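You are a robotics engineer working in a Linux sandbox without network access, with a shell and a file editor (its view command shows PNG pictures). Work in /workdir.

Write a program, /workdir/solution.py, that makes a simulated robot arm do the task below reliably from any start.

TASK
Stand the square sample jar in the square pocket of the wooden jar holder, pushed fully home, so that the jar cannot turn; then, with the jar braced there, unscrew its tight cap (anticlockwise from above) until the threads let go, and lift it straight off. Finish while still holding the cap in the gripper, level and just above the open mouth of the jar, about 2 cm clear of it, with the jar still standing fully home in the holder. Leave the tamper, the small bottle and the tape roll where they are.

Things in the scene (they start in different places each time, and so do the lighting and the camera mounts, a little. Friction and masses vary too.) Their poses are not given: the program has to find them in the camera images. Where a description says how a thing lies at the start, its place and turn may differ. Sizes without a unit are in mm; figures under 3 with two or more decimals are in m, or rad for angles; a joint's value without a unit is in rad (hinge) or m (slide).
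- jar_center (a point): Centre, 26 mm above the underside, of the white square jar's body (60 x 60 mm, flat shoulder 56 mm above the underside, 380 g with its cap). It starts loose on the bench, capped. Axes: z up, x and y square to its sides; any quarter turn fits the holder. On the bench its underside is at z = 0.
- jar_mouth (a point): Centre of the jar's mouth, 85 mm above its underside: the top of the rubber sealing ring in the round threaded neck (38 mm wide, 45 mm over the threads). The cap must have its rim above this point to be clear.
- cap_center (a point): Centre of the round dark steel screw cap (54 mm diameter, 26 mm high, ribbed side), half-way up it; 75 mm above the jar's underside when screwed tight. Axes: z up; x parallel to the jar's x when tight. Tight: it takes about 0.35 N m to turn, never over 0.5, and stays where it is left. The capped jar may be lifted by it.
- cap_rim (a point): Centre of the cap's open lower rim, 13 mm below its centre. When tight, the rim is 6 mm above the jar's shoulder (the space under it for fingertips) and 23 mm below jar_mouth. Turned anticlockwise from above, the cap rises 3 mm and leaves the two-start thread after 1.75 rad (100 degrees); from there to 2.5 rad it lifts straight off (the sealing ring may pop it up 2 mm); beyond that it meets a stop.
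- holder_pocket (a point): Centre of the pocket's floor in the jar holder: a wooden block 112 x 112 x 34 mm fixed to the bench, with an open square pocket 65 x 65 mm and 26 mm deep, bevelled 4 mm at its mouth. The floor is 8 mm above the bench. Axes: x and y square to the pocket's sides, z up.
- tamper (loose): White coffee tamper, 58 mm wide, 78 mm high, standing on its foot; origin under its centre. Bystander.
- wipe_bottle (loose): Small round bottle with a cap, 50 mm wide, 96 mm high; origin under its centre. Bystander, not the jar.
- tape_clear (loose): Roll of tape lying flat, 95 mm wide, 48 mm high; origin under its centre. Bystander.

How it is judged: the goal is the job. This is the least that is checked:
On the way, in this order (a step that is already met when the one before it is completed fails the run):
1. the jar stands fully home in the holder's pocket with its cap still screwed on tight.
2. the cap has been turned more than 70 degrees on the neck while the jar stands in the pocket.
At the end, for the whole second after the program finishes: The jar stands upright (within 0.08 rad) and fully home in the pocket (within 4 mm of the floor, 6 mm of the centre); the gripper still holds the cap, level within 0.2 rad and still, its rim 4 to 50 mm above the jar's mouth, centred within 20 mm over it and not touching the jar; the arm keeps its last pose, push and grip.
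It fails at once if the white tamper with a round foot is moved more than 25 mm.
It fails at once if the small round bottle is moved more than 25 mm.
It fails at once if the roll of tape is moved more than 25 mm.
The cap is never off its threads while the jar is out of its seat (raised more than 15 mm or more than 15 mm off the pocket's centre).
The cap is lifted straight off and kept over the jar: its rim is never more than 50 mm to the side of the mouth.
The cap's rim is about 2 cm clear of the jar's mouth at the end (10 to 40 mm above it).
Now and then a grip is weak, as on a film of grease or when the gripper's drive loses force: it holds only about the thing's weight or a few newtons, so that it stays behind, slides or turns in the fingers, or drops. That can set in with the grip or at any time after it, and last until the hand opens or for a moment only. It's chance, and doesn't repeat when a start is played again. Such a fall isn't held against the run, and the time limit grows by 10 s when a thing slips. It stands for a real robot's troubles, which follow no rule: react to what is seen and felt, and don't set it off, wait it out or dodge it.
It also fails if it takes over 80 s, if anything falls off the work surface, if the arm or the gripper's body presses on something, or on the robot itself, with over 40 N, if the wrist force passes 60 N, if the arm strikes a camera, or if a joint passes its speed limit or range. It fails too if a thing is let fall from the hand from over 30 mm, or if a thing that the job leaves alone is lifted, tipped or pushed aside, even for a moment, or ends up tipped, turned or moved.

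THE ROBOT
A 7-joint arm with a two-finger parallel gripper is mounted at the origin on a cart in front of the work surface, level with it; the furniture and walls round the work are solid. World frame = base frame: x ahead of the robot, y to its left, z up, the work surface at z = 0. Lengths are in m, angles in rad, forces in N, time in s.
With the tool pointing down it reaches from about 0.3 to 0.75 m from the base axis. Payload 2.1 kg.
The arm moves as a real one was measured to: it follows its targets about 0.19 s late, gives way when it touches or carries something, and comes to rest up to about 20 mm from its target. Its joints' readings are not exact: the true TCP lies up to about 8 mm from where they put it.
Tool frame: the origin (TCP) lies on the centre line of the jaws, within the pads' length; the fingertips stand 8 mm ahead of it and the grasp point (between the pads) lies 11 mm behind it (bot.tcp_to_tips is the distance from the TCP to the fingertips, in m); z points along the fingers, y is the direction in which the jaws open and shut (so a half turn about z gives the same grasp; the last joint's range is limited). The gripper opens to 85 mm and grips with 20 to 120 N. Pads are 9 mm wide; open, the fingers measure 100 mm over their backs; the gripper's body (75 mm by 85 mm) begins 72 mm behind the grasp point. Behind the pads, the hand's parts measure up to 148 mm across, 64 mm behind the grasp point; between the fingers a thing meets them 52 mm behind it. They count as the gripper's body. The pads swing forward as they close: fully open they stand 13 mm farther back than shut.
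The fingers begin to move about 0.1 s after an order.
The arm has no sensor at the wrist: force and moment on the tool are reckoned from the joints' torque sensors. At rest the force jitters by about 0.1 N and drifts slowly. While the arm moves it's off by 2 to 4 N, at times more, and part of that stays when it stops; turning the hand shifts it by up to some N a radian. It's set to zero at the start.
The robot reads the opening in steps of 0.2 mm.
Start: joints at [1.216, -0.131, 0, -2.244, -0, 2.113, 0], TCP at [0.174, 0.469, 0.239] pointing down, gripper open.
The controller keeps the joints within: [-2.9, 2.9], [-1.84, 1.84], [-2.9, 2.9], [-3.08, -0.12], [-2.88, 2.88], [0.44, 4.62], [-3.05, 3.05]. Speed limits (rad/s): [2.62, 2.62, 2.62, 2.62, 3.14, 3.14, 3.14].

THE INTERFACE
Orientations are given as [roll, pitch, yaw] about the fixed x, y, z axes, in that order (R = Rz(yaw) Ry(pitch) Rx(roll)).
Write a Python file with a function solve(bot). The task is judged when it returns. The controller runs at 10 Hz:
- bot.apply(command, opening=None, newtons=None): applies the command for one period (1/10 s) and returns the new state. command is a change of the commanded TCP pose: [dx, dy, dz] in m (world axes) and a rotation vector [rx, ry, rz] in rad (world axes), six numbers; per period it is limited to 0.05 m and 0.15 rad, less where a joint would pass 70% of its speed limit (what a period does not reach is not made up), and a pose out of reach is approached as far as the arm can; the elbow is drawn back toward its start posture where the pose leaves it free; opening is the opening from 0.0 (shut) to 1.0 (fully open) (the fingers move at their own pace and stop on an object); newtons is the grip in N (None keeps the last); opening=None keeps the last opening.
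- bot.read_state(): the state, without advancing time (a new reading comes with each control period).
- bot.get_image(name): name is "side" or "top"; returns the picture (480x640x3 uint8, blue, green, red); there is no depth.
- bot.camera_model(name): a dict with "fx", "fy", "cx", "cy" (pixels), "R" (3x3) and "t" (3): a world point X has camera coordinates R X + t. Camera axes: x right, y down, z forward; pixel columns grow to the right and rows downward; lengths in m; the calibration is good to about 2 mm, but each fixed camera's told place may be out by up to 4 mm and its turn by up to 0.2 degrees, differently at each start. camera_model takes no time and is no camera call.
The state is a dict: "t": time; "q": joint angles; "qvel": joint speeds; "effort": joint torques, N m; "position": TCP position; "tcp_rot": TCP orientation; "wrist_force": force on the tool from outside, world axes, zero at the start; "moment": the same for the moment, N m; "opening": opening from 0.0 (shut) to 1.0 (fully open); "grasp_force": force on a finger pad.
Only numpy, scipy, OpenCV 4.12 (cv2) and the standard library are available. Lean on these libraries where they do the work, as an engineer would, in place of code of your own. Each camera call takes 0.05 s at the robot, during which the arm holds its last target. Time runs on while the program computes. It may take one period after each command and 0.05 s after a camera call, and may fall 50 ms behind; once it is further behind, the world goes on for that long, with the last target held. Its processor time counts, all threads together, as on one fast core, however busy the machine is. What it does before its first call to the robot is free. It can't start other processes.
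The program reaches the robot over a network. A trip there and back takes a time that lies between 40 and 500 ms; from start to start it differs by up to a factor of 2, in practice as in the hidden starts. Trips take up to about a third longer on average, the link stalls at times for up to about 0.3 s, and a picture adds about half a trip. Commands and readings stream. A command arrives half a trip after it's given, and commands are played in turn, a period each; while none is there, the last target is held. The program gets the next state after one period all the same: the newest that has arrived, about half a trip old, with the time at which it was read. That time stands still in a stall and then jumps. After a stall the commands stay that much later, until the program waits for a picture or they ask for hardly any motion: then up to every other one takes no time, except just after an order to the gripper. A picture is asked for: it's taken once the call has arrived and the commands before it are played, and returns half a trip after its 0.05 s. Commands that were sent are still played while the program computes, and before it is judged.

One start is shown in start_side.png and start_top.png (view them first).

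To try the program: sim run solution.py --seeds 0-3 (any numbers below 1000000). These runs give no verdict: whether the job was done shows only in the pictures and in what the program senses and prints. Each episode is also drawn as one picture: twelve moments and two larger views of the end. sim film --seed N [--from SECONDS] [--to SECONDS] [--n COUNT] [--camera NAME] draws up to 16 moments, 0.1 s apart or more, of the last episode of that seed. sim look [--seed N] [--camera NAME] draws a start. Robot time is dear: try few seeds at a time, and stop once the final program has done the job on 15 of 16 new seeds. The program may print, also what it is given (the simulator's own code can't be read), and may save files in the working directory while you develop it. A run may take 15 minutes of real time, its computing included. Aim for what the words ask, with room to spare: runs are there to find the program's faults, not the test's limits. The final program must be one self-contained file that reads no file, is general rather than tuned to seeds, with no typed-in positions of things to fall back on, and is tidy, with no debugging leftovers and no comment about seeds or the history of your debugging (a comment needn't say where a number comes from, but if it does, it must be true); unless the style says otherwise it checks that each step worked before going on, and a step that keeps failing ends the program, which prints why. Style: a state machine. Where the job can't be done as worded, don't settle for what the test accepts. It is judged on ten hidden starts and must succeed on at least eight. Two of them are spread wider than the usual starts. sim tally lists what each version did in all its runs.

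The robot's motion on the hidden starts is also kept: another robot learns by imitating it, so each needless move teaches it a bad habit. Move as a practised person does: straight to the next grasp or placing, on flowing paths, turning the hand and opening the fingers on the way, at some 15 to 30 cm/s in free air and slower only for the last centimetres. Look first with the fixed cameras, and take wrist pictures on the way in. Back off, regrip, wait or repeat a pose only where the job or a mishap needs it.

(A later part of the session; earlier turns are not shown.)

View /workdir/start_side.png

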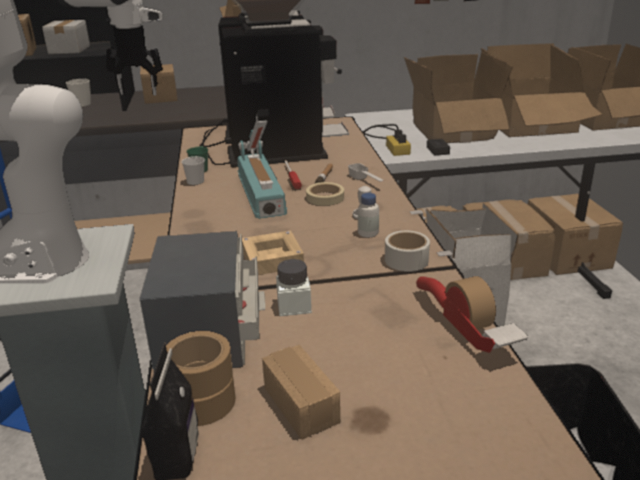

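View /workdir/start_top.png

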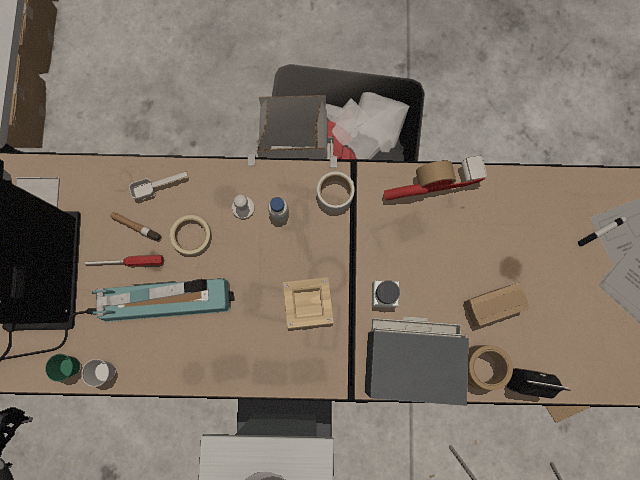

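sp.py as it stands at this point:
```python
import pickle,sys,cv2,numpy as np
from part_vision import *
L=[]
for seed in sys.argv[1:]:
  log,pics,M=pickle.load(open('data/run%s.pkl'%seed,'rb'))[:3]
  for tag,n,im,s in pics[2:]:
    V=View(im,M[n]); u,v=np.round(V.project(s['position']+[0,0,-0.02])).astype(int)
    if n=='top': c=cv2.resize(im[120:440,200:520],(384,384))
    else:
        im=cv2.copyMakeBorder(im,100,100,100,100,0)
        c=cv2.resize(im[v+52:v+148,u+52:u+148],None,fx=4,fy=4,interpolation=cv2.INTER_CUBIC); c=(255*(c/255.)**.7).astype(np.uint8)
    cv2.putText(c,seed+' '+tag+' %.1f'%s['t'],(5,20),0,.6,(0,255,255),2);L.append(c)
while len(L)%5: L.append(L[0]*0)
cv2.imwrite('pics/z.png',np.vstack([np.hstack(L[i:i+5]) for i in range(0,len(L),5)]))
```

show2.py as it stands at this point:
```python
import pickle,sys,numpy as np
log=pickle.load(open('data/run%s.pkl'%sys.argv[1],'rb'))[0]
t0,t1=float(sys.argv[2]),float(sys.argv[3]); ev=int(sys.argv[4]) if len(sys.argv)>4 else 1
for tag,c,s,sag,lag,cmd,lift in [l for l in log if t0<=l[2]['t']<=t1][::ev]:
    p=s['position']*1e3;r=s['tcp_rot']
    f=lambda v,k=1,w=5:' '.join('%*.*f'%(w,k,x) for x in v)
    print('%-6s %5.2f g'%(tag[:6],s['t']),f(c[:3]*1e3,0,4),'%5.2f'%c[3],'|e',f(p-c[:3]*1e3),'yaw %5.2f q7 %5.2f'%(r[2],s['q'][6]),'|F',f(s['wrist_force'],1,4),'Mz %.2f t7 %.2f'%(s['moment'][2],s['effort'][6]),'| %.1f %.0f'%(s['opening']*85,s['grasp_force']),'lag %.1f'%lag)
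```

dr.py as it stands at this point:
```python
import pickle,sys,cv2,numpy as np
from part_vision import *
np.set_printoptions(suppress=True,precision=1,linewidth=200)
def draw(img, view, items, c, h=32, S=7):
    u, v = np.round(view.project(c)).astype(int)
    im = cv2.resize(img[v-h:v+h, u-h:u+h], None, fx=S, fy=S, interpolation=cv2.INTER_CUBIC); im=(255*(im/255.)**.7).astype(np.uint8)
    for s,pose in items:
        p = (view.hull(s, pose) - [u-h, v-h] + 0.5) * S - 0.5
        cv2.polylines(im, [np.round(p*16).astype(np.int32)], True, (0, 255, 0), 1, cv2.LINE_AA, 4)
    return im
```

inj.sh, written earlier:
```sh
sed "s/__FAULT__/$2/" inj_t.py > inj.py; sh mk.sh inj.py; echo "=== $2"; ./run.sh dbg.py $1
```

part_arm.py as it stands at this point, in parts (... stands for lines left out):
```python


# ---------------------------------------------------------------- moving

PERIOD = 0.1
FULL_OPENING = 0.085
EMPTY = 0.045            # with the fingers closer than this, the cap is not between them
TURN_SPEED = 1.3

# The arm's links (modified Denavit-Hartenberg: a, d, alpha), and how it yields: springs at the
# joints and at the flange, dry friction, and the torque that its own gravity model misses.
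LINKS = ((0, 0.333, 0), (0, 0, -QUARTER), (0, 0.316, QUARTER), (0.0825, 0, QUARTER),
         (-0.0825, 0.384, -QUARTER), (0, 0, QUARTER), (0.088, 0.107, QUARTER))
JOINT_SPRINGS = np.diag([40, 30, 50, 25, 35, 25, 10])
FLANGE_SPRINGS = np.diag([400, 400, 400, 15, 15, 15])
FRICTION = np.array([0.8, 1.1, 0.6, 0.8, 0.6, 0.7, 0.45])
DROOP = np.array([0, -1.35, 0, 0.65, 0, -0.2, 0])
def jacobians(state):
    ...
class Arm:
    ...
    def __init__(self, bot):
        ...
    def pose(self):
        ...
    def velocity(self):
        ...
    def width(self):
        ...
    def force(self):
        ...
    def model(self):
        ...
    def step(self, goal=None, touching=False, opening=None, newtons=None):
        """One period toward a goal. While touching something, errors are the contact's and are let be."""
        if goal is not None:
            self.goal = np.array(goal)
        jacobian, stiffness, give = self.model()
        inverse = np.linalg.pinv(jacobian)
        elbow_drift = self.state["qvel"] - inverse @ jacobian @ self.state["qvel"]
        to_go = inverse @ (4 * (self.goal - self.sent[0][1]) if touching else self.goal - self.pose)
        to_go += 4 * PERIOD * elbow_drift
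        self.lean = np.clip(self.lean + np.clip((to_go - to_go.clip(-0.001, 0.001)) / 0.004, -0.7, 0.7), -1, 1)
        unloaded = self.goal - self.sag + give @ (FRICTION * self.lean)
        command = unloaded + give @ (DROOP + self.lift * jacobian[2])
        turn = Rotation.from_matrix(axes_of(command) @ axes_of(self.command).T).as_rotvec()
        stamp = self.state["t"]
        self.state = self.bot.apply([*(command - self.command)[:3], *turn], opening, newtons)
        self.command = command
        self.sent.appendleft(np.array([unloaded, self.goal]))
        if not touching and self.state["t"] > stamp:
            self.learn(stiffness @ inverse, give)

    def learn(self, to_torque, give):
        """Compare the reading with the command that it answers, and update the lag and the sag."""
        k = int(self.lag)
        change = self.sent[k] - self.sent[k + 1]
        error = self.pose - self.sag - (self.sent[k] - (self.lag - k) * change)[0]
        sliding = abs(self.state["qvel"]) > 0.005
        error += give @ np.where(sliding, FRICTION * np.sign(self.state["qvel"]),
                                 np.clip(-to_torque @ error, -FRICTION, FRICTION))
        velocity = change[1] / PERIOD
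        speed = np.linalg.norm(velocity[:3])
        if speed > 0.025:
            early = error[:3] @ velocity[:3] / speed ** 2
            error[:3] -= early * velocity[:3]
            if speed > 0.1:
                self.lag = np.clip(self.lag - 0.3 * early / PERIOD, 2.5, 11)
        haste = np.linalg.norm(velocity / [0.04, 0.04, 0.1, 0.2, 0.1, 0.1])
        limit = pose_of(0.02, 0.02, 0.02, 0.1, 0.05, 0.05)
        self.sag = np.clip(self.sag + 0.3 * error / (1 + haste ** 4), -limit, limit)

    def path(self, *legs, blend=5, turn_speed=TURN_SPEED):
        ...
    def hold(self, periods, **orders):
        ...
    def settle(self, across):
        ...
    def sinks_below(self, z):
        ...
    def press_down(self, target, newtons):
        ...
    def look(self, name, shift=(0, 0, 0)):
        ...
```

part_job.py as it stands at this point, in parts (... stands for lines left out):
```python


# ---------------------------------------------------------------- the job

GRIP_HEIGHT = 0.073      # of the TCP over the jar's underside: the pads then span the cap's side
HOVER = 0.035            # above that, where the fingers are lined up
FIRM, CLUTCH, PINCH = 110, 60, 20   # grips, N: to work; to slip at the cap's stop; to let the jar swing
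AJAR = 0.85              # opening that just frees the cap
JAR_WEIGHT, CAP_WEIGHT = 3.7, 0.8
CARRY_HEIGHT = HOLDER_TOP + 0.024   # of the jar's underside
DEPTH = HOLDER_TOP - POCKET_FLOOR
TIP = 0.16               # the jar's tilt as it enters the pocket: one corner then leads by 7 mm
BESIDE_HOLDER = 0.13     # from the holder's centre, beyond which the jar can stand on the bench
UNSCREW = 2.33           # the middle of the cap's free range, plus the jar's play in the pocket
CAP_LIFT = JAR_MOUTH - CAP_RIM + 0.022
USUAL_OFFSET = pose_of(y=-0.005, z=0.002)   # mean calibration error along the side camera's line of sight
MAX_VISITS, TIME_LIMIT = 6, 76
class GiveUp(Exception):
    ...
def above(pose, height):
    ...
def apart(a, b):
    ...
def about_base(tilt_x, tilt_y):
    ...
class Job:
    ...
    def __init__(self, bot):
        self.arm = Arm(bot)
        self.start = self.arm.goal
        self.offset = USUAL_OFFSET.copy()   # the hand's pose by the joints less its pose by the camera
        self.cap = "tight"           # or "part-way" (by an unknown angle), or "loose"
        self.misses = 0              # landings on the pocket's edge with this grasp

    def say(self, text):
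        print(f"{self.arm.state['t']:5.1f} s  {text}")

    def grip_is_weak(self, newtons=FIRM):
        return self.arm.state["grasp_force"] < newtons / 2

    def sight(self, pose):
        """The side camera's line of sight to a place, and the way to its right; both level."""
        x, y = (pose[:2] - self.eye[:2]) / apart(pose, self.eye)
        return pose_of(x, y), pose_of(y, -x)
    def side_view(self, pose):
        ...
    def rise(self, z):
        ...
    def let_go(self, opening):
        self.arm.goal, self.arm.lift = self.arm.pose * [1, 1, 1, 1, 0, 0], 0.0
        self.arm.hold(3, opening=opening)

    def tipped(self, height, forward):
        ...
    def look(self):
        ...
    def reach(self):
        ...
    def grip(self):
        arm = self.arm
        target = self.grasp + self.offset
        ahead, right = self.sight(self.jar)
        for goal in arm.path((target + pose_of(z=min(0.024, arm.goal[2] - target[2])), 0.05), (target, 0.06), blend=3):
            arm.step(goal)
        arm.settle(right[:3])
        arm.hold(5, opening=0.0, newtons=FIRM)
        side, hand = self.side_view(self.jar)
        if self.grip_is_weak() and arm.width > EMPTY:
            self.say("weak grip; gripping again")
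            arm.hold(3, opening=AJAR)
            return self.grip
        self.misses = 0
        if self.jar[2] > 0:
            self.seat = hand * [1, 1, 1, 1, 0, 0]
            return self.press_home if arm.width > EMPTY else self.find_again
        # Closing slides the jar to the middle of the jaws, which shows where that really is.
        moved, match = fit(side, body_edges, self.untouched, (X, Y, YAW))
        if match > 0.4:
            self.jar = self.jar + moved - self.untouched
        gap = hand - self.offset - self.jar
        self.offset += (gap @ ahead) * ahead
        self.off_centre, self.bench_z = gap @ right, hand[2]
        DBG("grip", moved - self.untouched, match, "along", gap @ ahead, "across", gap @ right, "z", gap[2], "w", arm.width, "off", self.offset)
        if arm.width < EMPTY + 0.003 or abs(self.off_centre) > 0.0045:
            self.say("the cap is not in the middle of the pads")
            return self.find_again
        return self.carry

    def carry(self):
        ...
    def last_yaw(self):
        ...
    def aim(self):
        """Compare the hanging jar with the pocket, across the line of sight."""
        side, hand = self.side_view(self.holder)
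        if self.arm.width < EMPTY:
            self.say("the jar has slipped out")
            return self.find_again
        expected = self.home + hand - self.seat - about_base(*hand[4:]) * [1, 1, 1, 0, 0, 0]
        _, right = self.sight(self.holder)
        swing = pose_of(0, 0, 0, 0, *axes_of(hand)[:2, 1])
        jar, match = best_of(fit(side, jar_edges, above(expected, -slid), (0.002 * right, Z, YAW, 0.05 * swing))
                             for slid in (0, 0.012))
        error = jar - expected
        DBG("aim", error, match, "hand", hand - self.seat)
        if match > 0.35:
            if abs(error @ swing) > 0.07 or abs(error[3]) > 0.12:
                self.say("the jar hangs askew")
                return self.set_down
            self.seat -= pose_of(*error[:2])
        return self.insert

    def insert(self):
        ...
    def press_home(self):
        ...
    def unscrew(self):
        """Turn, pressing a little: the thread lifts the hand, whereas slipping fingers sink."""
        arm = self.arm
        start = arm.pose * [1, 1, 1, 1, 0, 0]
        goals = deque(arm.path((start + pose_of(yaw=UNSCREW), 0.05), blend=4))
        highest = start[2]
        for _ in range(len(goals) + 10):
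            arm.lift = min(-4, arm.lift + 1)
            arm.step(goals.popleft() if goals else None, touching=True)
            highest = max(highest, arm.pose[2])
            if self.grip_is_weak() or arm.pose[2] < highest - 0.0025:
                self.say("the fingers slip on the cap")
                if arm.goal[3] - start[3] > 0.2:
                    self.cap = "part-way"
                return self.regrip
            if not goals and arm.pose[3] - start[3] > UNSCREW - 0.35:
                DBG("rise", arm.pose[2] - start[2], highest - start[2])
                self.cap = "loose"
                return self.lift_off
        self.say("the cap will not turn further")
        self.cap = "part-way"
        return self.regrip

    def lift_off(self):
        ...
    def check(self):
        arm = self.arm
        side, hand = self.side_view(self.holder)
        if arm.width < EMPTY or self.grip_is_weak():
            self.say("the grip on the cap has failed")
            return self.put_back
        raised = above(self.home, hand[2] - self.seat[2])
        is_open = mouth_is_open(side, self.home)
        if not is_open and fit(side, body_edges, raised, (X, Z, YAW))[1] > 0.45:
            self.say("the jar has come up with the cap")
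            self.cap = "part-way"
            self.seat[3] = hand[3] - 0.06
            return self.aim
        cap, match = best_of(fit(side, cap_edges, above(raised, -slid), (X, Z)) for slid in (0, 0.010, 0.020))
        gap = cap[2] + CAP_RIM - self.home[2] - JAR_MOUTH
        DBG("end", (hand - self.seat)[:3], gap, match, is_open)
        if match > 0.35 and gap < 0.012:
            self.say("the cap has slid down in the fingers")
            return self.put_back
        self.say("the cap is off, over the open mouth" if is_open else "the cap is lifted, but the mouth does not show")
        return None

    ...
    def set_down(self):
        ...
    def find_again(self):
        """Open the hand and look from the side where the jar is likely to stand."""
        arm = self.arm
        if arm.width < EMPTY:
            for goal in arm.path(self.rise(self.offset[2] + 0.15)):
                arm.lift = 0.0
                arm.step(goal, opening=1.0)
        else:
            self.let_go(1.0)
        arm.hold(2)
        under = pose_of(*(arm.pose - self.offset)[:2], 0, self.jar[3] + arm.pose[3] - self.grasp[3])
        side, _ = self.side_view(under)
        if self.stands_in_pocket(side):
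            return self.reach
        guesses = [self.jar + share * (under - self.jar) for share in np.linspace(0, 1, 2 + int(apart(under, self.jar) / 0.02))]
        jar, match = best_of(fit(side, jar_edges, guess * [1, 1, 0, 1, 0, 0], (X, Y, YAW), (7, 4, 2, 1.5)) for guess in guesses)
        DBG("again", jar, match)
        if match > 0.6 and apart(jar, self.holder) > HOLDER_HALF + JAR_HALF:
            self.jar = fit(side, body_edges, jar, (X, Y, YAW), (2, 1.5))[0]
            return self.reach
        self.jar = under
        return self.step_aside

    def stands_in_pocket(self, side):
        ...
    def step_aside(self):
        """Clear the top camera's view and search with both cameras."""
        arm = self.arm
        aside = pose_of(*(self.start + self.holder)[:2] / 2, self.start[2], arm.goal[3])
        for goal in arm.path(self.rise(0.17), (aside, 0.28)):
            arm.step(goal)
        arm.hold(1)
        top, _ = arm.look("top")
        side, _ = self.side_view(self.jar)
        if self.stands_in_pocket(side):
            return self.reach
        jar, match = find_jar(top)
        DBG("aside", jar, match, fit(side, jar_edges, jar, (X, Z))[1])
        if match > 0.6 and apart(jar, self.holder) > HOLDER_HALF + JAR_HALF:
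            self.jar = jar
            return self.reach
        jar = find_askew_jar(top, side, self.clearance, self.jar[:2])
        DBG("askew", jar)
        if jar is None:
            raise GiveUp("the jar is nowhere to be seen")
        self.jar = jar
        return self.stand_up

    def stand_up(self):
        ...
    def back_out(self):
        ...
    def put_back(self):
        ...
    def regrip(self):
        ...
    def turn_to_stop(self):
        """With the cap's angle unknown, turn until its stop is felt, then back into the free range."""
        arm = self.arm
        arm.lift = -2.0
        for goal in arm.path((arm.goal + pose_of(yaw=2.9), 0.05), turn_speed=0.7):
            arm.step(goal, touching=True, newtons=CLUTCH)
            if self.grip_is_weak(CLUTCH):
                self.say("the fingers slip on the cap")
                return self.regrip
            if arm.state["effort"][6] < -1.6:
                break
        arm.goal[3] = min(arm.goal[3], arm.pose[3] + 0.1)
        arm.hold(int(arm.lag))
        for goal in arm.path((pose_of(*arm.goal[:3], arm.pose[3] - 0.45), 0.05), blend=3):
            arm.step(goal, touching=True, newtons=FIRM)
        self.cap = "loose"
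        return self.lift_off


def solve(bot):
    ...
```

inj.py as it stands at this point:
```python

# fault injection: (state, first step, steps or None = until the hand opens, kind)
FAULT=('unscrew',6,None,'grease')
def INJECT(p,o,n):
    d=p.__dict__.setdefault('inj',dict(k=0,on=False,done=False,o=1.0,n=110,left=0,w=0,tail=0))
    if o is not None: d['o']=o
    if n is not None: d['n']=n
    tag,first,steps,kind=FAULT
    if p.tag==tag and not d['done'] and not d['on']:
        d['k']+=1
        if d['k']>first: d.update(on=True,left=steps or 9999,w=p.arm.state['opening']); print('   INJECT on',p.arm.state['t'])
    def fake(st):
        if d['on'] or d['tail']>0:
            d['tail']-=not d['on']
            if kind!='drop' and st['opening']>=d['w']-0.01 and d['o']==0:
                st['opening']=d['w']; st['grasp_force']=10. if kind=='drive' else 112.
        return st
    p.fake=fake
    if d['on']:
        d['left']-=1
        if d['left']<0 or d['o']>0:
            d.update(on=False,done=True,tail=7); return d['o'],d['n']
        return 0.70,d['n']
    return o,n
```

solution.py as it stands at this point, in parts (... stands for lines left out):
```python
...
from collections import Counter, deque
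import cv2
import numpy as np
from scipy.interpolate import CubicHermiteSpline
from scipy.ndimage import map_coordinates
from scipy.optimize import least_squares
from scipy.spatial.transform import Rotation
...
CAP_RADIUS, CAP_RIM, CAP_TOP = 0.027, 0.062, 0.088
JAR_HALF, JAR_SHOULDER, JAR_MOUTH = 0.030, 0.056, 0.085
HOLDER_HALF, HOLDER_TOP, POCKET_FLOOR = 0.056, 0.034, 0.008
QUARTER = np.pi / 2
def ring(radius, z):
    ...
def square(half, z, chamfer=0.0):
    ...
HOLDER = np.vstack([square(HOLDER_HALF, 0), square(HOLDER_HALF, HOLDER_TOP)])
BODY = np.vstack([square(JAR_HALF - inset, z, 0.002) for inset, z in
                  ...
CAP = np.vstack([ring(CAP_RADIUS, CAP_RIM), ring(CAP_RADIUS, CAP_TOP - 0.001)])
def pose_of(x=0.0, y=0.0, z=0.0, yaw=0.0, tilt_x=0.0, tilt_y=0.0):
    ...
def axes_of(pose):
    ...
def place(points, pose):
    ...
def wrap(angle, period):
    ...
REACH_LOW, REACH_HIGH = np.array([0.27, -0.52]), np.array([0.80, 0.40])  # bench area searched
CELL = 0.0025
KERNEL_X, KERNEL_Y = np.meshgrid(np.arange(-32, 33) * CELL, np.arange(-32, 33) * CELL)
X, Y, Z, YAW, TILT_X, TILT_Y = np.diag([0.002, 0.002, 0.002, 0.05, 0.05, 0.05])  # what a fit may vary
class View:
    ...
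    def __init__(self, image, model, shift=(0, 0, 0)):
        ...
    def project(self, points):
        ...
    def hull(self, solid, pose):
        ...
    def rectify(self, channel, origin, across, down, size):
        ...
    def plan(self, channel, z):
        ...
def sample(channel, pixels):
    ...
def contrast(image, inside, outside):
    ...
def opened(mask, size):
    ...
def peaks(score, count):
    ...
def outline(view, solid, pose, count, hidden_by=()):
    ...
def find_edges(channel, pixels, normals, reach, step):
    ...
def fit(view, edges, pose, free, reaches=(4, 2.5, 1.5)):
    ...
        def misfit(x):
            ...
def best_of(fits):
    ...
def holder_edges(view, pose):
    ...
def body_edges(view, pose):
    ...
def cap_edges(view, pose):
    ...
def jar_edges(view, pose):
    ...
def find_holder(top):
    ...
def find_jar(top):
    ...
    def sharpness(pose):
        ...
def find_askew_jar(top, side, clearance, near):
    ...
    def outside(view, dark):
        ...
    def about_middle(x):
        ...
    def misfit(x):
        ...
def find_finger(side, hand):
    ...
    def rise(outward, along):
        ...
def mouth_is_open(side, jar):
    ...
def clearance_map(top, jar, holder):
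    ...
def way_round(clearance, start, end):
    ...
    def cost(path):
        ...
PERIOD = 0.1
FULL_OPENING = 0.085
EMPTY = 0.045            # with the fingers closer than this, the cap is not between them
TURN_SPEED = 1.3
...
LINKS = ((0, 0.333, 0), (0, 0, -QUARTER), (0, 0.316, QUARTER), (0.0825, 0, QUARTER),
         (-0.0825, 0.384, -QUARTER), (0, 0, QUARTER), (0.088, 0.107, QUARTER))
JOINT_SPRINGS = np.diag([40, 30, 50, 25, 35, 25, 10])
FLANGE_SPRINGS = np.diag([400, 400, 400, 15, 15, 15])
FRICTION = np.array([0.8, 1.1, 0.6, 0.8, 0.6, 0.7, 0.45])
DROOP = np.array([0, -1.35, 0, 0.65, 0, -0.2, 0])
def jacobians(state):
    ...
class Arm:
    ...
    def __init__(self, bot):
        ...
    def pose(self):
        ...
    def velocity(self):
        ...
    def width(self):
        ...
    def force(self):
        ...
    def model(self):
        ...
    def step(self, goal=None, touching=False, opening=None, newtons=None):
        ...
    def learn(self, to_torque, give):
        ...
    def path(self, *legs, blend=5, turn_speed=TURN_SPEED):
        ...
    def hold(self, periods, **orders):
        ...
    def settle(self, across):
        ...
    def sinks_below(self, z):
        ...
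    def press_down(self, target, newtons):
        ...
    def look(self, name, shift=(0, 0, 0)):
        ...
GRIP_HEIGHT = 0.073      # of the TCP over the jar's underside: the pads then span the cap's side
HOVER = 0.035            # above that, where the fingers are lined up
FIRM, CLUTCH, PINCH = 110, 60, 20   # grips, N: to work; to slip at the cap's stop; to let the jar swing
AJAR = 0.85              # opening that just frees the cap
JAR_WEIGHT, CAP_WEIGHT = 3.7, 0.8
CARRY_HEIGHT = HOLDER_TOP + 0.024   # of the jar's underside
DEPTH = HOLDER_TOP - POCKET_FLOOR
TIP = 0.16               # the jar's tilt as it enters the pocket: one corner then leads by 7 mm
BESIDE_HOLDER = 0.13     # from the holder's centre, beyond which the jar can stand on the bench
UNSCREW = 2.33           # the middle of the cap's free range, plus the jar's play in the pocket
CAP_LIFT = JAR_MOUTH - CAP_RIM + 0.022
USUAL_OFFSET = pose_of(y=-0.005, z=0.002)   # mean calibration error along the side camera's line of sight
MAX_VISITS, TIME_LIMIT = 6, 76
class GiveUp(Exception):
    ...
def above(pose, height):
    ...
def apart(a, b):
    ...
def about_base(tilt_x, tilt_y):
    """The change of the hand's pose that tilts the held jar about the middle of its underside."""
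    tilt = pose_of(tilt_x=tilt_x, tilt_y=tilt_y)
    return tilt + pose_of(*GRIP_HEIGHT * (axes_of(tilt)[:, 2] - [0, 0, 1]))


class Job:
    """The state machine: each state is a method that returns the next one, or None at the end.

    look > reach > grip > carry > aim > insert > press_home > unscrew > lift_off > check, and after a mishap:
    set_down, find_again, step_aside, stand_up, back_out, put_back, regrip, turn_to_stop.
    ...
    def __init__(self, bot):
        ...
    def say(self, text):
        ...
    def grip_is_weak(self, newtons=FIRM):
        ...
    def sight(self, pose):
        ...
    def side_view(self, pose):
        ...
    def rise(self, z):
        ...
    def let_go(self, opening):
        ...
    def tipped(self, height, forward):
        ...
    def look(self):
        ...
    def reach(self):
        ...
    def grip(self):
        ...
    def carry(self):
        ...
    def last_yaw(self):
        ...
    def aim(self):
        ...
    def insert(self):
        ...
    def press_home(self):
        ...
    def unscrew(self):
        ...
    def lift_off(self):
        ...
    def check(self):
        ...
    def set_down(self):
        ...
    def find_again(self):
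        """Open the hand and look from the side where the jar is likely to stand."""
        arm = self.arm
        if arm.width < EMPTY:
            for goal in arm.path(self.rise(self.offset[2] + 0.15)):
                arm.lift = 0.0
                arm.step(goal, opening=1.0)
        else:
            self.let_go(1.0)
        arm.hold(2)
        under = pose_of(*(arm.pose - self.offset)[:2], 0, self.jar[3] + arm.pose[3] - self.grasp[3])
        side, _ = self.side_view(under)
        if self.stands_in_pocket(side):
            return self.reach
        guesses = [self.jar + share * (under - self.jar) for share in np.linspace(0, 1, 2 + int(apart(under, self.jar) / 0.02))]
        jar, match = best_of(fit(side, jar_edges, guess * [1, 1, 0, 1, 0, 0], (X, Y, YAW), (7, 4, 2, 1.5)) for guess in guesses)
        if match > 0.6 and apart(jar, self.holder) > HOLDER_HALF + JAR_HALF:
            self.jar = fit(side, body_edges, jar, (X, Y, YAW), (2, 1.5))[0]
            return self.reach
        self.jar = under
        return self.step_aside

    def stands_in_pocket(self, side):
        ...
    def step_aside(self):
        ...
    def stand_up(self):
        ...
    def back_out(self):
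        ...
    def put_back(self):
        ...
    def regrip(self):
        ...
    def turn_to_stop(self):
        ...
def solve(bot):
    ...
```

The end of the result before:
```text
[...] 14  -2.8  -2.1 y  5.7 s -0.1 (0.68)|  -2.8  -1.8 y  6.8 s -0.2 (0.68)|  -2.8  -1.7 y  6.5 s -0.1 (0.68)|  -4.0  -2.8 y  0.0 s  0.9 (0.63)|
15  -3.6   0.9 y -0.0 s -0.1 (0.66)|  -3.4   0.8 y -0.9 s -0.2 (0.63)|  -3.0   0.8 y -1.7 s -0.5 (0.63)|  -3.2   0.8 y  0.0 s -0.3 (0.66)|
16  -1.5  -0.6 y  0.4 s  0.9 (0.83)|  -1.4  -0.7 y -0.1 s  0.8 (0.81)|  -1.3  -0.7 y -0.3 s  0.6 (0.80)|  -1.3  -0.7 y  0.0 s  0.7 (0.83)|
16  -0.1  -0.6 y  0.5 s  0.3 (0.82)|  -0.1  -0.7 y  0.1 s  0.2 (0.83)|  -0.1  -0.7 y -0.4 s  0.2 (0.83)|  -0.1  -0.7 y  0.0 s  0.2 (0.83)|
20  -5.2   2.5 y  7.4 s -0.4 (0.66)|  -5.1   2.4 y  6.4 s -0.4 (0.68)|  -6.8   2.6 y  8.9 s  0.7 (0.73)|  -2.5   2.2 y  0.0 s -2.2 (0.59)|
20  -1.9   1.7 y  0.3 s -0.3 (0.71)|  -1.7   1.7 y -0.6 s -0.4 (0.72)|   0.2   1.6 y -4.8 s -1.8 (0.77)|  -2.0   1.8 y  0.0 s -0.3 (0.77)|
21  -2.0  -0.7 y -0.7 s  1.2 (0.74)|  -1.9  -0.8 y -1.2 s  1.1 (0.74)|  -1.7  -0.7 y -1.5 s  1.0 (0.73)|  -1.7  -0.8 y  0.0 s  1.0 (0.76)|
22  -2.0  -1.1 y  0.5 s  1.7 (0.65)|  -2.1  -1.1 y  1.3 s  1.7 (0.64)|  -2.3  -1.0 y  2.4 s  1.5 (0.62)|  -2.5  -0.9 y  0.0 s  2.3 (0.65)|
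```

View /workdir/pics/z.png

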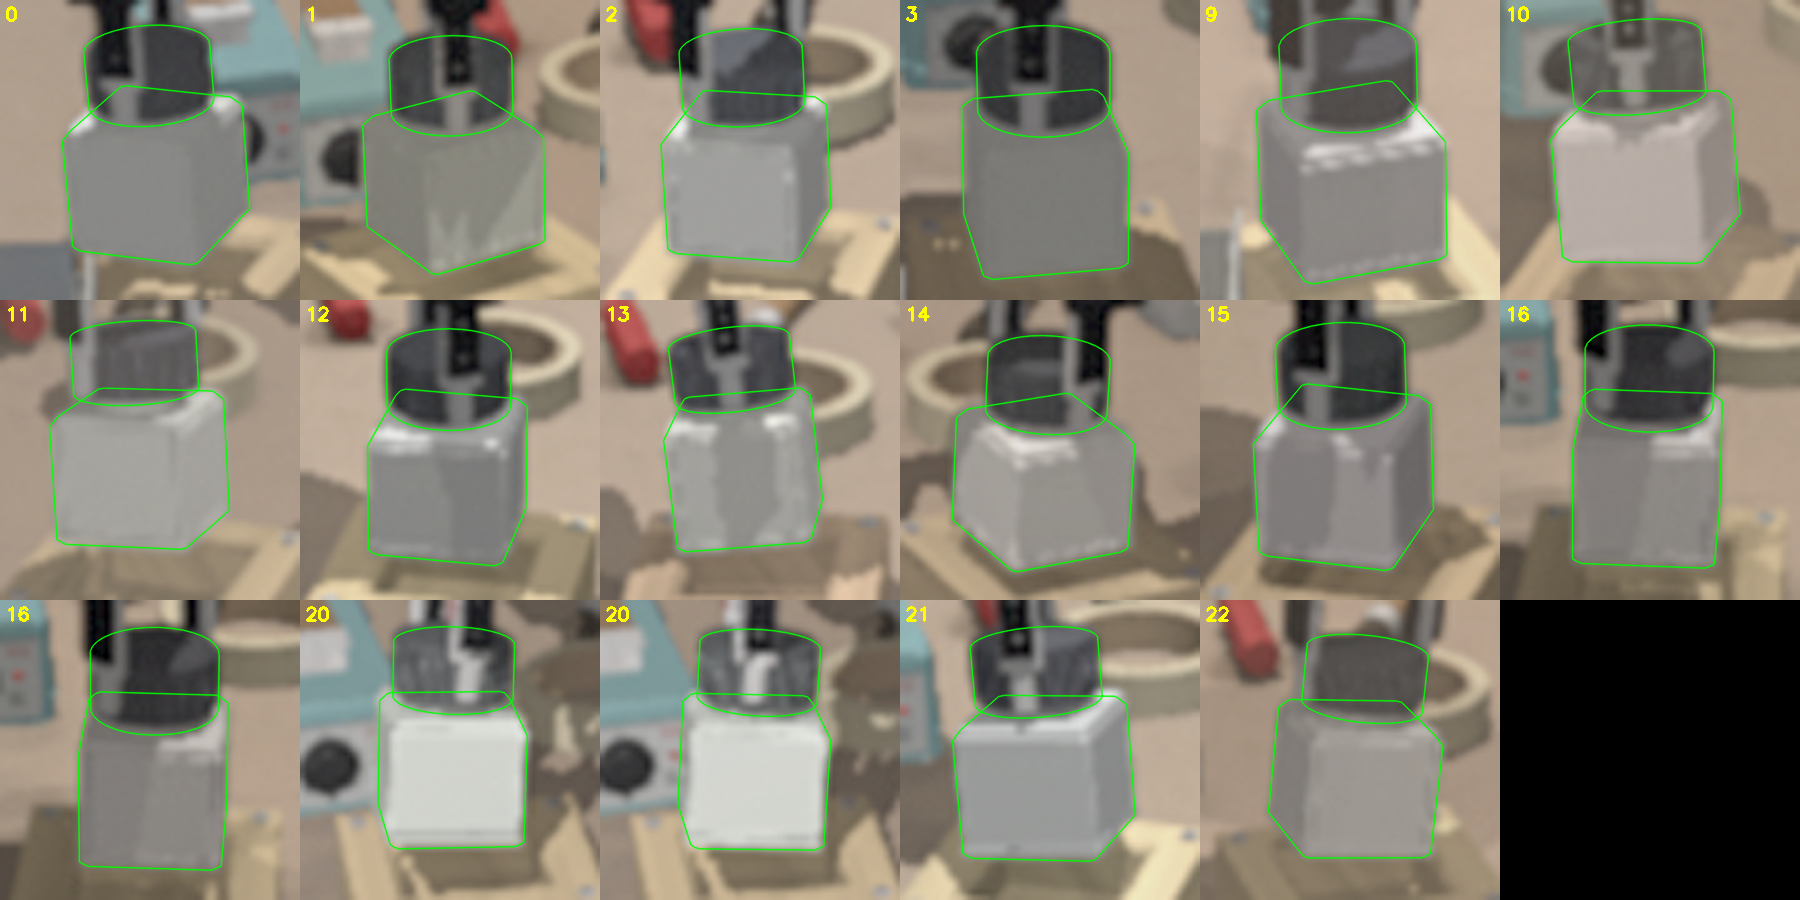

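```bash
cd /workdir && python3 - <<'P'
s=open('part_arm.py').read()
s=s.replace('''        turn = Rotation.from_matrix(axes_of(command) @ axes_of(self.command).T).as_rotvec()
        stamp = self.state["t"]
        self.state = self.bot.apply([*(command - self.command)[:3], *turn], opening, newtons)
        self.command = command
''','''        change = command - self.command
        change /= max(1, np.linalg.norm(change[:3]) / MOST_MOVE, np.linalg.norm(change[3:]) / MOST_TURN)
        turn = Rotation.from_matrix(axes_of(self.command + change) @ axes_of(self.command).T).as_rotvec()
        stamp = self.state["t"]
        self.state = self.bot.apply([*change[:3], *turn], opening, newtons)
        self.command = self.command + change
''')
s=s.replace('''TURN_SPEED = 1.3
''','''TURN_SPEED = 1.3
MOST_MOVE, MOST_TURN = 0.04, 0.145   # in one period: within what the controller passes on in full
''')
s=s.replace("pose_of(0.02, 0.02, 0.02, 0.1, 0.05, 0.05)","pose_of(0.02, 0.02, 0.02, 0.3, 0.05, 0.05)")
open('part_arm.py','w').write(s)
s=open('part_job.py').read()
s=s.replace('''FIRM, CLUTCH, PINCH = 110, 60, 20   # grips, N: to work; to slip at the cap's stop; to let the jar swing''','''FIRM, PINCH = 110, 20    # grips, N: to work, and to let the jar swing''')
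s=s.replace('''    def grip_is_weak(self, newtons=FIRM):
        return self.arm.state["grasp_force"] < newtons / 2''','''    def grip_is_weak(self):
        return self.arm.state["grasp_force"] < FIRM / 2''')
s=s.replace('''        self.arm.goal, self.arm.lift = self.arm.pose * [1, 1, 1, 1, 0, 0], 0.0
''','''        self.arm.goal[:3], self.arm.lift = self.arm.pose[:3], 0.0
''')
s=s.replace('''abs(error[3]) > 0.12:''','''abs(error[3]) > 0.2:''')
s=s.replace('''            self.seat -= pose_of(*error[:2])
''','''            self.seat -= pose_of(*error[:2], 0, np.clip(error[3] / 2, -0.04, 0.04))
''')
s=s.replace("self.seat[3] = hand[3] - 0.06","self.seat[3] = hand[3]")
a=s.index('''        for goal in arm.path((arm.goal + pose_of(yaw=2.9)'''); b=s.index('''        self.cap = "loose"
        return self.lift_off


def solve''')
s=s[:a]+'''        for goal in arm.path((arm.goal + pose_of(yaw=2.9), 0.05), turn_speed=0.7):
            arm.step(goal, touching=True)
            if self.grip_is_weak():
                self.say("the fingers slip on the cap")
                return self.regrip
            if arm.state["effort"][6] < -1.6:
                break
        for goal in arm.path((arm.goal - pose_of(yaw=0.55), 0.05), blend=3):
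            arm.step(goal, touching=True)
'''+s[b:]
open('part_job.py','w').write(s)
P
sh inj.sh 22 "('unscrew',6,None,'grease')"; sh inj.sh 23 "('carry',9,6,'drop')"; sh inj.sh 24 "('insert',2,6,'drop')"
```

```text
=== ('unscrew',6,None,'grease')
seed 22: ran (24.7 s, 0.11 s of it while the program computed)
  peaks (forces smoothed over 0.04 s; joint_speed as a share of its limit): {'wrist_N': 8.72, 'joint_speed': 0.41}
           finger [ 1.2 -0.2 -0. ] 0.34168702 [-0.2 -0.3  0.  -1.3  0.   0. ]
           grip [-0.9 -0.9  0.   0.2  0.   0. ] 0.9833 along 0.0011 across 0.0003 z 0.0723 w 0.0496 off [-1.  -3.7  2.   0.   0.   0. ]
           aim [-0.7  0.1 -1.9 -0.  -0.   0.1] 0.7523 hand [ 4.4 10.3 43.6  0.2 -7.1  5.3]
           seat [ 1.9 -2.9 -1.   0.3  0.2  0.2] [ -300.3 -2057.3  5511.3]
       INJECT on 13.1833
     13.8 s  the fingers slip on the cap
           end [ 0.5  1.6 46.7] 0.0223 0.6042 True
     23.3 s  the cap is off, over the open mouth
seed 22 drawn, picture: /workdir/pics/film_51_22.png
1 run
=== ('carry',9,6,'drop')
seed 23: ran (24.07 s, 0.24 s of it while the program computed)
  peaks (forces smoothed over 0.04 s; joint_speed as a share of its limit): {'wrist_N': 10.41, 'joint_speed': 0.48}
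           finger [ 1.5 -0.6 -0.6] 0.64309514 [ 0.  -0.1  0.   1.3  0.   0. ]
           grip [-0.4 -1.3  0.   0.7  0.   0. ] 0.8667 along 0.0017 across -0.0004 z 0.0727 w 0.0491 off [-1.2 -2.7  2.6  0.   0.   0. ]
       INJECT on 7.8333
      9.4 s  the jar has slipped out
           pocket? [-5.   0.   2.2  0.   0.   0. ] 0.2292
           again [ 625.1 -110.     0.    -4.8    0.     0. ] 0.8131
           finger [-0.4 -0.2 -0.7] 0.45311883 [-0.1 -0.1  0.  -0.1  0.   0. ]
           grip [-0.5 -3.5  0.  -0.2  0.   0. ] 1.0000 along 0.0048 across 0.0004 z 0.0715 w 0.0489 off [0.  2.2 3.3 0.  0.  0. ]
           aim [-3.   0.5  0.8  0.1  0.4  0.8] 0.6881 hand [-6.2  9.8 43.3  0.1 -8.5 -3.7]
           seat [-1.9 -6.2 -0.4 -0.1 -0.5  0.2] [-4472.5 -4825.8 10056.3]
           rise 0.0023 0.0023
           end [-0.1 -1.6 46. ] 0.0209 0.5625 True
     22.7 s  the cap is off, over the open mouth
seed 23 drawn, picture: /workdir/pics/film_52_23.png
1 run
=== ('insert',2,6,'drop')
seed 24: ran (23.38 s, 0.11 s of it while the program computed)
  peaks (forces smoothed over 0.04 s; joint_speed as a share of its limit): {'wrist_N': 16.71, 'joint_speed': 0.42}
           finger [-5.3  2.9  4.4] 0.6969388 [-0.9 -1.1  0.   2.2  0.   0. ]
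      7.3 s  weak grip; gripping again
           grip [0.9 2.3 0.  2.1 0.  0. ] 0.8000 along -0.0028 across -0.0000 z 0.0745 w 0.0491 off [  5.  -10.6  -2.4   0.    0.    0. ]
           aim [-1.6 -0.  -0.1  0.6  0.8  2.4] 0.5926 hand [-8.5  7.5 47.2 -0.1 -6.6 -6.5]
       INJECT on 11.275
     12.5 s  the jar has slipped out
           pocket? [1.3 0.  2.8 0.  0.  0. ] 0.7500
           finger [-0.8 -0.2 -0.3] 0.6745507 [ -0.8 -20.5   0.    0.2   0.    0. ]
           seat [ 0.1  0.   0.1 -0.1  0.3  0.2] [-2597.2  -405.2  5760.3]
           rise 0.0003 0.0003
           end [-0.2 -1.7 43. ] 0.0214 0.4375 True
     21.9 s  the cap is off, over the open mouth
seed 24 drawn, picture: /workdir/pics/film_53_24.png
1 run
```

```bash
cd /workdir && python3 - <<'P'
s=open('part_job.py').read()
s=s.replace('''        gap = hand - self.offset - self.jar
        self.offset += (gap @ ahead) * ahead
''','''        gap = hand - self.offset - self.jar
        if self.seen_from_top:
            self.offset += (gap @ ahead) * ahead
''')
s=s.replace('''        self.misses = 0              # landings on the pocket's edge with this grasp
''','''        self.misses = 0              # landings on the pocket's edge with this grasp
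        self.seen_from_top = True    # if not, the jar's place is vague along the line of sight
''')
s=s.replace('''            self.jar = fit(side, body_edges, jar, (X, Y, YAW), (2, 1.5))[0]
''','''            self.jar, self.seen_from_top = fit(side, body_edges, jar, (X, Y, YAW), (2, 1.5))[0], False
''')
s=s.replace('''            self.jar = jar
            return self.reach
''','''            self.jar, self.seen_from_top = jar, True
            return self.reach
''')
open('part_job.py','w').write(s)
P
sh inj.sh 23 "('carry',12,6,'drop')"; python3 sp.py 23
```

View /workdir/pics/z.png

```text
=== ('carry',12,6,'drop')
seed 23: stopped at 15.10 s: the force at the wrist passed 60 N (15.1 s, 0.46 s of it while the program computed)
  peaks (forces smoothed over 0.04 s; joint_speed as a share of its limit): {'wrist_N': 60.65, 'joint_speed': 0.5}
           finger [ 1.5 -0.6 -0.6] 0.6477012 [ 0.  -0.1  0.   1.4  0.   0. ]
           grip [-0.4 -1.1  0.   0.4  0.   0. ] 0.8667 along 0.0016 across -0.0005 z 0.0729 w 0.0489 off [-1.2 -2.9  2.6  0.   0.   0. ]
       INJECT on 8.125
      9.4 s  the jar has slipped out
           pocket? [-9.9  0.   3.2  0.   0.   0. ] 0.1458
           again [ 637.4 -180.8    0.     0.5    0.     0. ] 0.2130
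           pocket? [-5.5  0.   0.9  0.   0.   0. ] 0.1875
           aside [643.3  35.2   0.   73.7   0.    0. ] 0.2745 0.3084
           askew [630.1 -36.9  54.1 229.5 -84.8  16.5]
     13.3 s  the jar leans or lies; standing it up
     14.9 s  the fingers have met something
seed 23 drawn, picture: /workdir/pics/film_54_23.png
1 run
```

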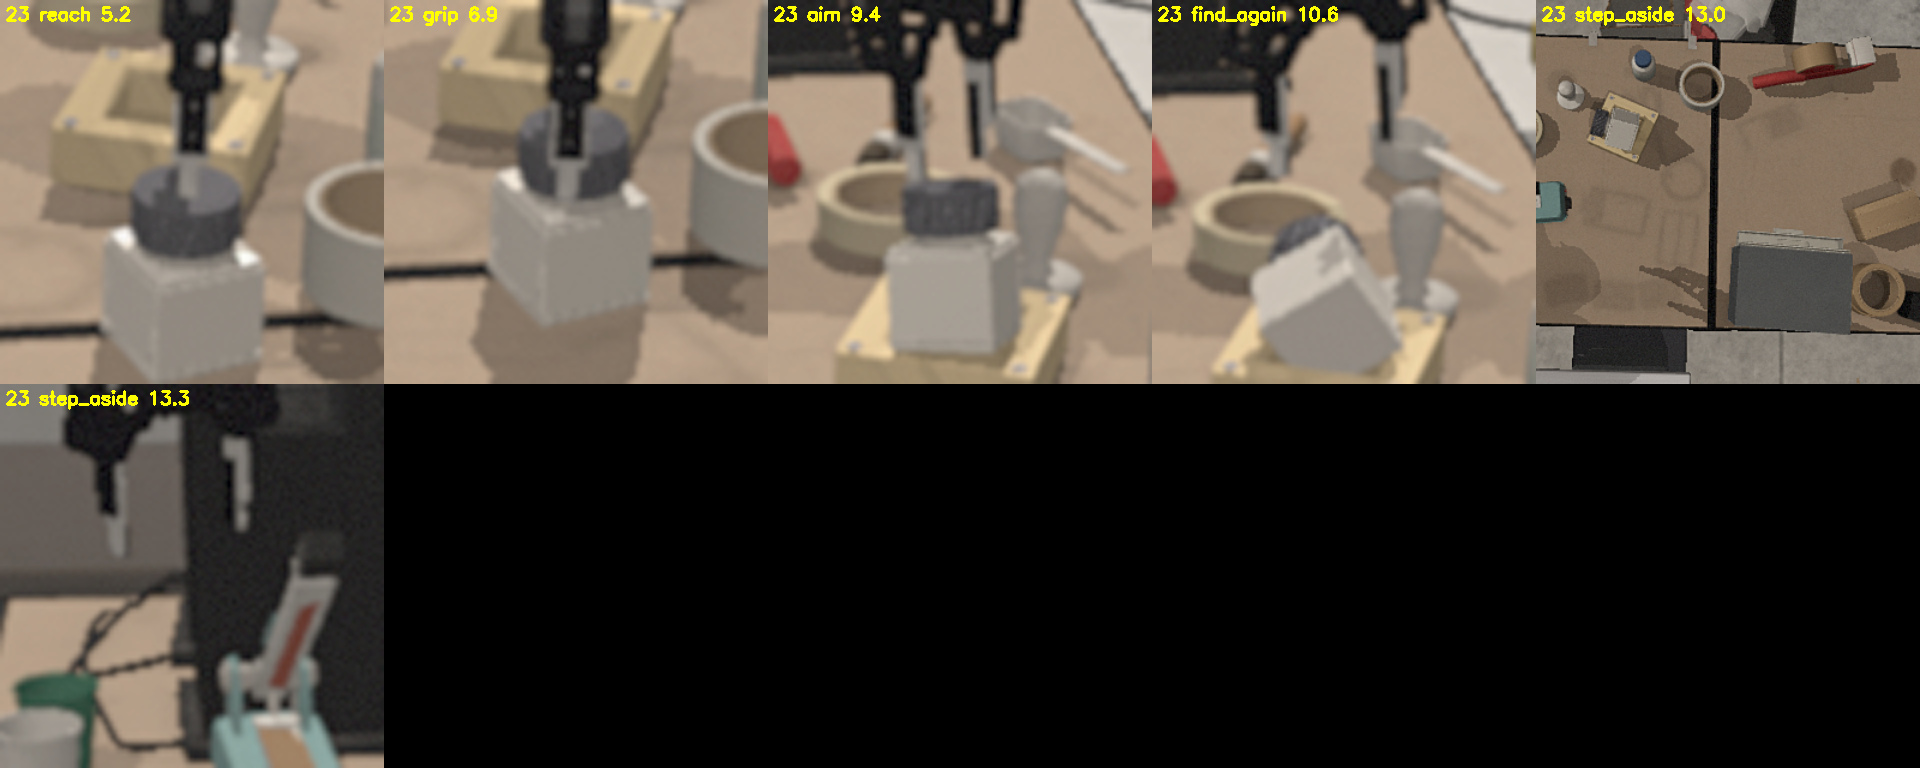

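```bash
cd /workdir && python3 show2.py 23 12.5 16 1; cp data/run23.pkl data/topple23.pkl; cat > ak.py <<'P'
from dr import *
exec(open('full.py').read())
import time
log,pics,M=pickle.load(open(sys.argv[1],'rb'))[:3]
top=View(pics[0][2],M['top']);side=View(pics[1][2],M['side'])
H,_=find_holder(top);J,_=find_jar(top); cl=clearance_map(top,J,H)
seen,_=fit(side,jar_edges,J,(X,Z),(6,4,2.5)); sh=fit(side,body_edges,seen,(X,Z),(2.5,1.5))[0]-J
seen,m=fit(side,holder_edges,H+sh,(X,Z)); sh=seen-H
P=[p for p in pics if p[0]=='step_aside']; rows=[]
for a,b in zip(P[::2],P[1::2]):
    t=View(a[2],M['top']); s=View(b[2],M['side'],sh[:3]); t0=time.time()
    j=find_askew_jar(t,s,cl,H[:2]); print(H*1e3,j*[1e3,1e3,1e3,57.3,57.3,57.3],time.time()-t0)
    c=j[:3]+axes_of(j)[:,2]*.044
    rows.append(np.hstack([draw(a[2],t,[(BODY,j),(CAP,j)],c,40,7),draw(b[2],s,[(BODY,j),(CAP,j)],c,40,7)]))
cv2.imwrite('pics/z.png',np.vstack(rows))
P
python3 ak.py data/topple23.pkl
```

View /workdir/pics/z.png

```text
step_a 12.55 g  409  230  237 -0.89 |e  22.5 -14.6  -6.8 yaw -0.89 q7  1.36 |F -4.0 -2.7 -1.5 Mz -0.17 t7 0.29 | 85.1 0 lag 4.0
step_a 12.65 g  409  230  237 -0.89 |e   8.2  -2.9  -2.1 yaw -0.89 q7  1.38 |F -3.8 -2.3 -0.1 Mz -0.14 t7 0.30 | 85.1 0 lag 3.9
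stand_ 13.66 g  410  229  237 -0.88 |e  -4.4  -1.4   0.8 yaw -0.89 q7  1.39 |F -4.8 -1.2 -0.8 Mz 0.31 t7 0.63 | 85.1 0 lag 4.1
stand_ 13.74 g  415  225  236 -0.83 |e  -8.9   2.4   1.9 yaw -0.89 q7  1.39 |F -4.8 -1.2 -0.9 Mz 0.31 t7 0.66 | 85.1 0 lag 4.1
stand_ 13.86 g  423  218  234 -0.75 |e -17.8   9.9   4.1 yaw -0.89 q7  1.39 |F -4.7 -1.3 -0.7 Mz 0.30 t7 0.51 | 85.1 0 lag 4.1
stand_ 13.97 g  436  207  231 -0.63 |e -29.9  19.7   7.1 yaw -0.89 q7  1.39 |F -5.4 -1.5 -1.0 Mz 0.24 t7 -0.40 | 72.9 0 lag 4.1
stand_ 14.06 g  449  196  227 -0.50 |e -42.3  29.1  10.2 yaw -0.87 q7  1.37 |F -5.8 -1.6 -0.0 Mz 0.26 t7 -0.42 | 72.3 0 lag 4.1
stand_ 14.16 g  463  185  224 -0.37 |e -51.8  35.9  12.2 yaw -0.81 q7  1.29 |F -6.3 -0.7 -0.0 Mz 0.43 t7 -0.20 | 72.3 0 lag 4.1
stand_ 14.25 g  476  174  221 -0.24 |e -56.7  40.8  13.7 yaw -0.73 q7  1.19 |F -6.0 -1.4 -1.6 Mz 0.46 t7 -0.13 | 72.3 0 lag 4.1
stand_ 14.36 g  490  162  217 -0.11 |e -56.8  41.4  13.7 yaw -0.61 q7  1.04 |F -5.6 -1.5  0.2 Mz 0.61 t7 0.09 | 72.3 0 lag 4.1
stand_ 14.45 g  503  151  214  0.02 |e -57.7  42.1  13.7 yaw -0.50 q7  0.90 |F -3.7 -2.2 -0.2 Mz 0.37 t7 -0.16 | 72.3 0 lag 4.0
stand_ 14.54 g  516  140  211  0.15 |e -58.9  43.2  13.6 yaw -0.39 q7  0.76 |F -2.4 -2.1  0.7 Mz 0.22 t7 -0.30 | 72.3 0 lag 4.0
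stand_ 14.65 g  530  129  208  0.28 |e -58.1  42.9  13.0 yaw -0.25 q7  0.59 |F -3.5 -1.4  1.2 Mz 0.50 t7 -0.03 | 72.3 0 lag 4.0
stand_ 14.75 g  543  117  204  0.41 |e -73.5  51.5  15.8 yaw -0.13 q7  0.46 |F -28.2  4.7 10.0 Mz -0.70 t7 -1.19 | 72.3 12 lag 3.9
stand_ 14.86 g  557  106  201  0.54 |e -93.0  61.5  19.3 yaw -0.00 q7  0.33 |F -35.7  6.5 17.2 Mz -1.42 t7 -2.00 | 72.3 17 lag 4.4
step_a 14.94 g  555  108  202  0.54 |e -96.2  58.9  19.5 yaw  0.10 q7  0.22 |F -42.0  9.2 18.4 Mz -1.88 t7 -2.26 | 72.3 21 lag 5.1
[ 644.2   -9.2    0.  1184.5    0.     0. ] [630.1 -36.9  54.1 229.5 -84.8  16.5] 0.15479755401611328
```

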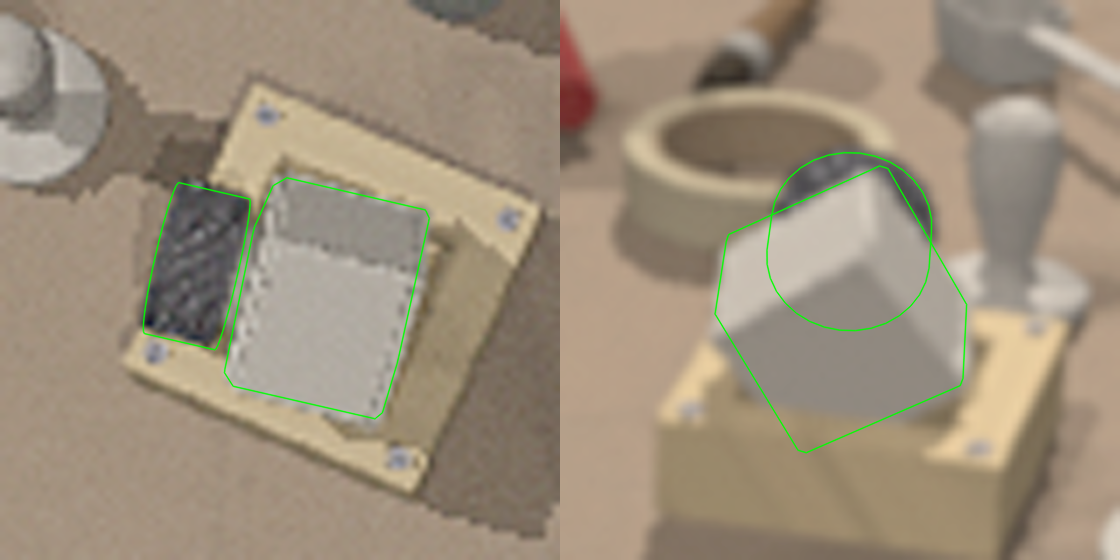

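```bash
cd /workdir && python3 - <<'P'
from dr import *
ims=[]
for seed in (0,5,9,13,17,19):
    d=pickle.load(open('data/s%d.pkl'%seed,'rb'))
    if seed==0: print(type(d), [type(x) for x in d] if not isinstance(d,dict) else d.keys())
P
cat cap.py; python3 - <<'P'
from dr import *
T=[];S=[]
for seed in (0,9,13,20):
    log,pics,M=pickle.load(open('data/run%s.pkl'%seed,'rb'))[:3]
    top,side=pics[0][2].copy(),pics[1][2].copy()
    T.append(cv2.resize(top[240:360,60:260],None,fx=2.4,fy=2.4,interpolation=cv2.INTER_CUBIC))
    S.append(cv2.resize(side[100:230,200:320],None,fx=4,fy=4,interpolation=cv2.INTER_CUBIC))
cv2.imwrite('pics/z.png',np.vstack([np.hstack(T),np.hstack(S)]))
P
```

View /workdir/pics/z.png

```text
<class 'dict'> dict_keys(['s', 'top', 'top_m', 'side', 'side_m', 'top2'])
import numpy as np, cv2, pickle, time, os
def solve(bot):
    d={'s':bot.read_state()}
    for n in ('top','side'):
        d[n]=bot.get_image(n); d[n+'_m']=bot.camera_model(n)
    k='%08d'%(abs(d['top_m']['t'][0])*1e8)
    print(k)
    pickle.dump(d,open('/workdir/data/c_%s.pkl'%k,'wb'))
```

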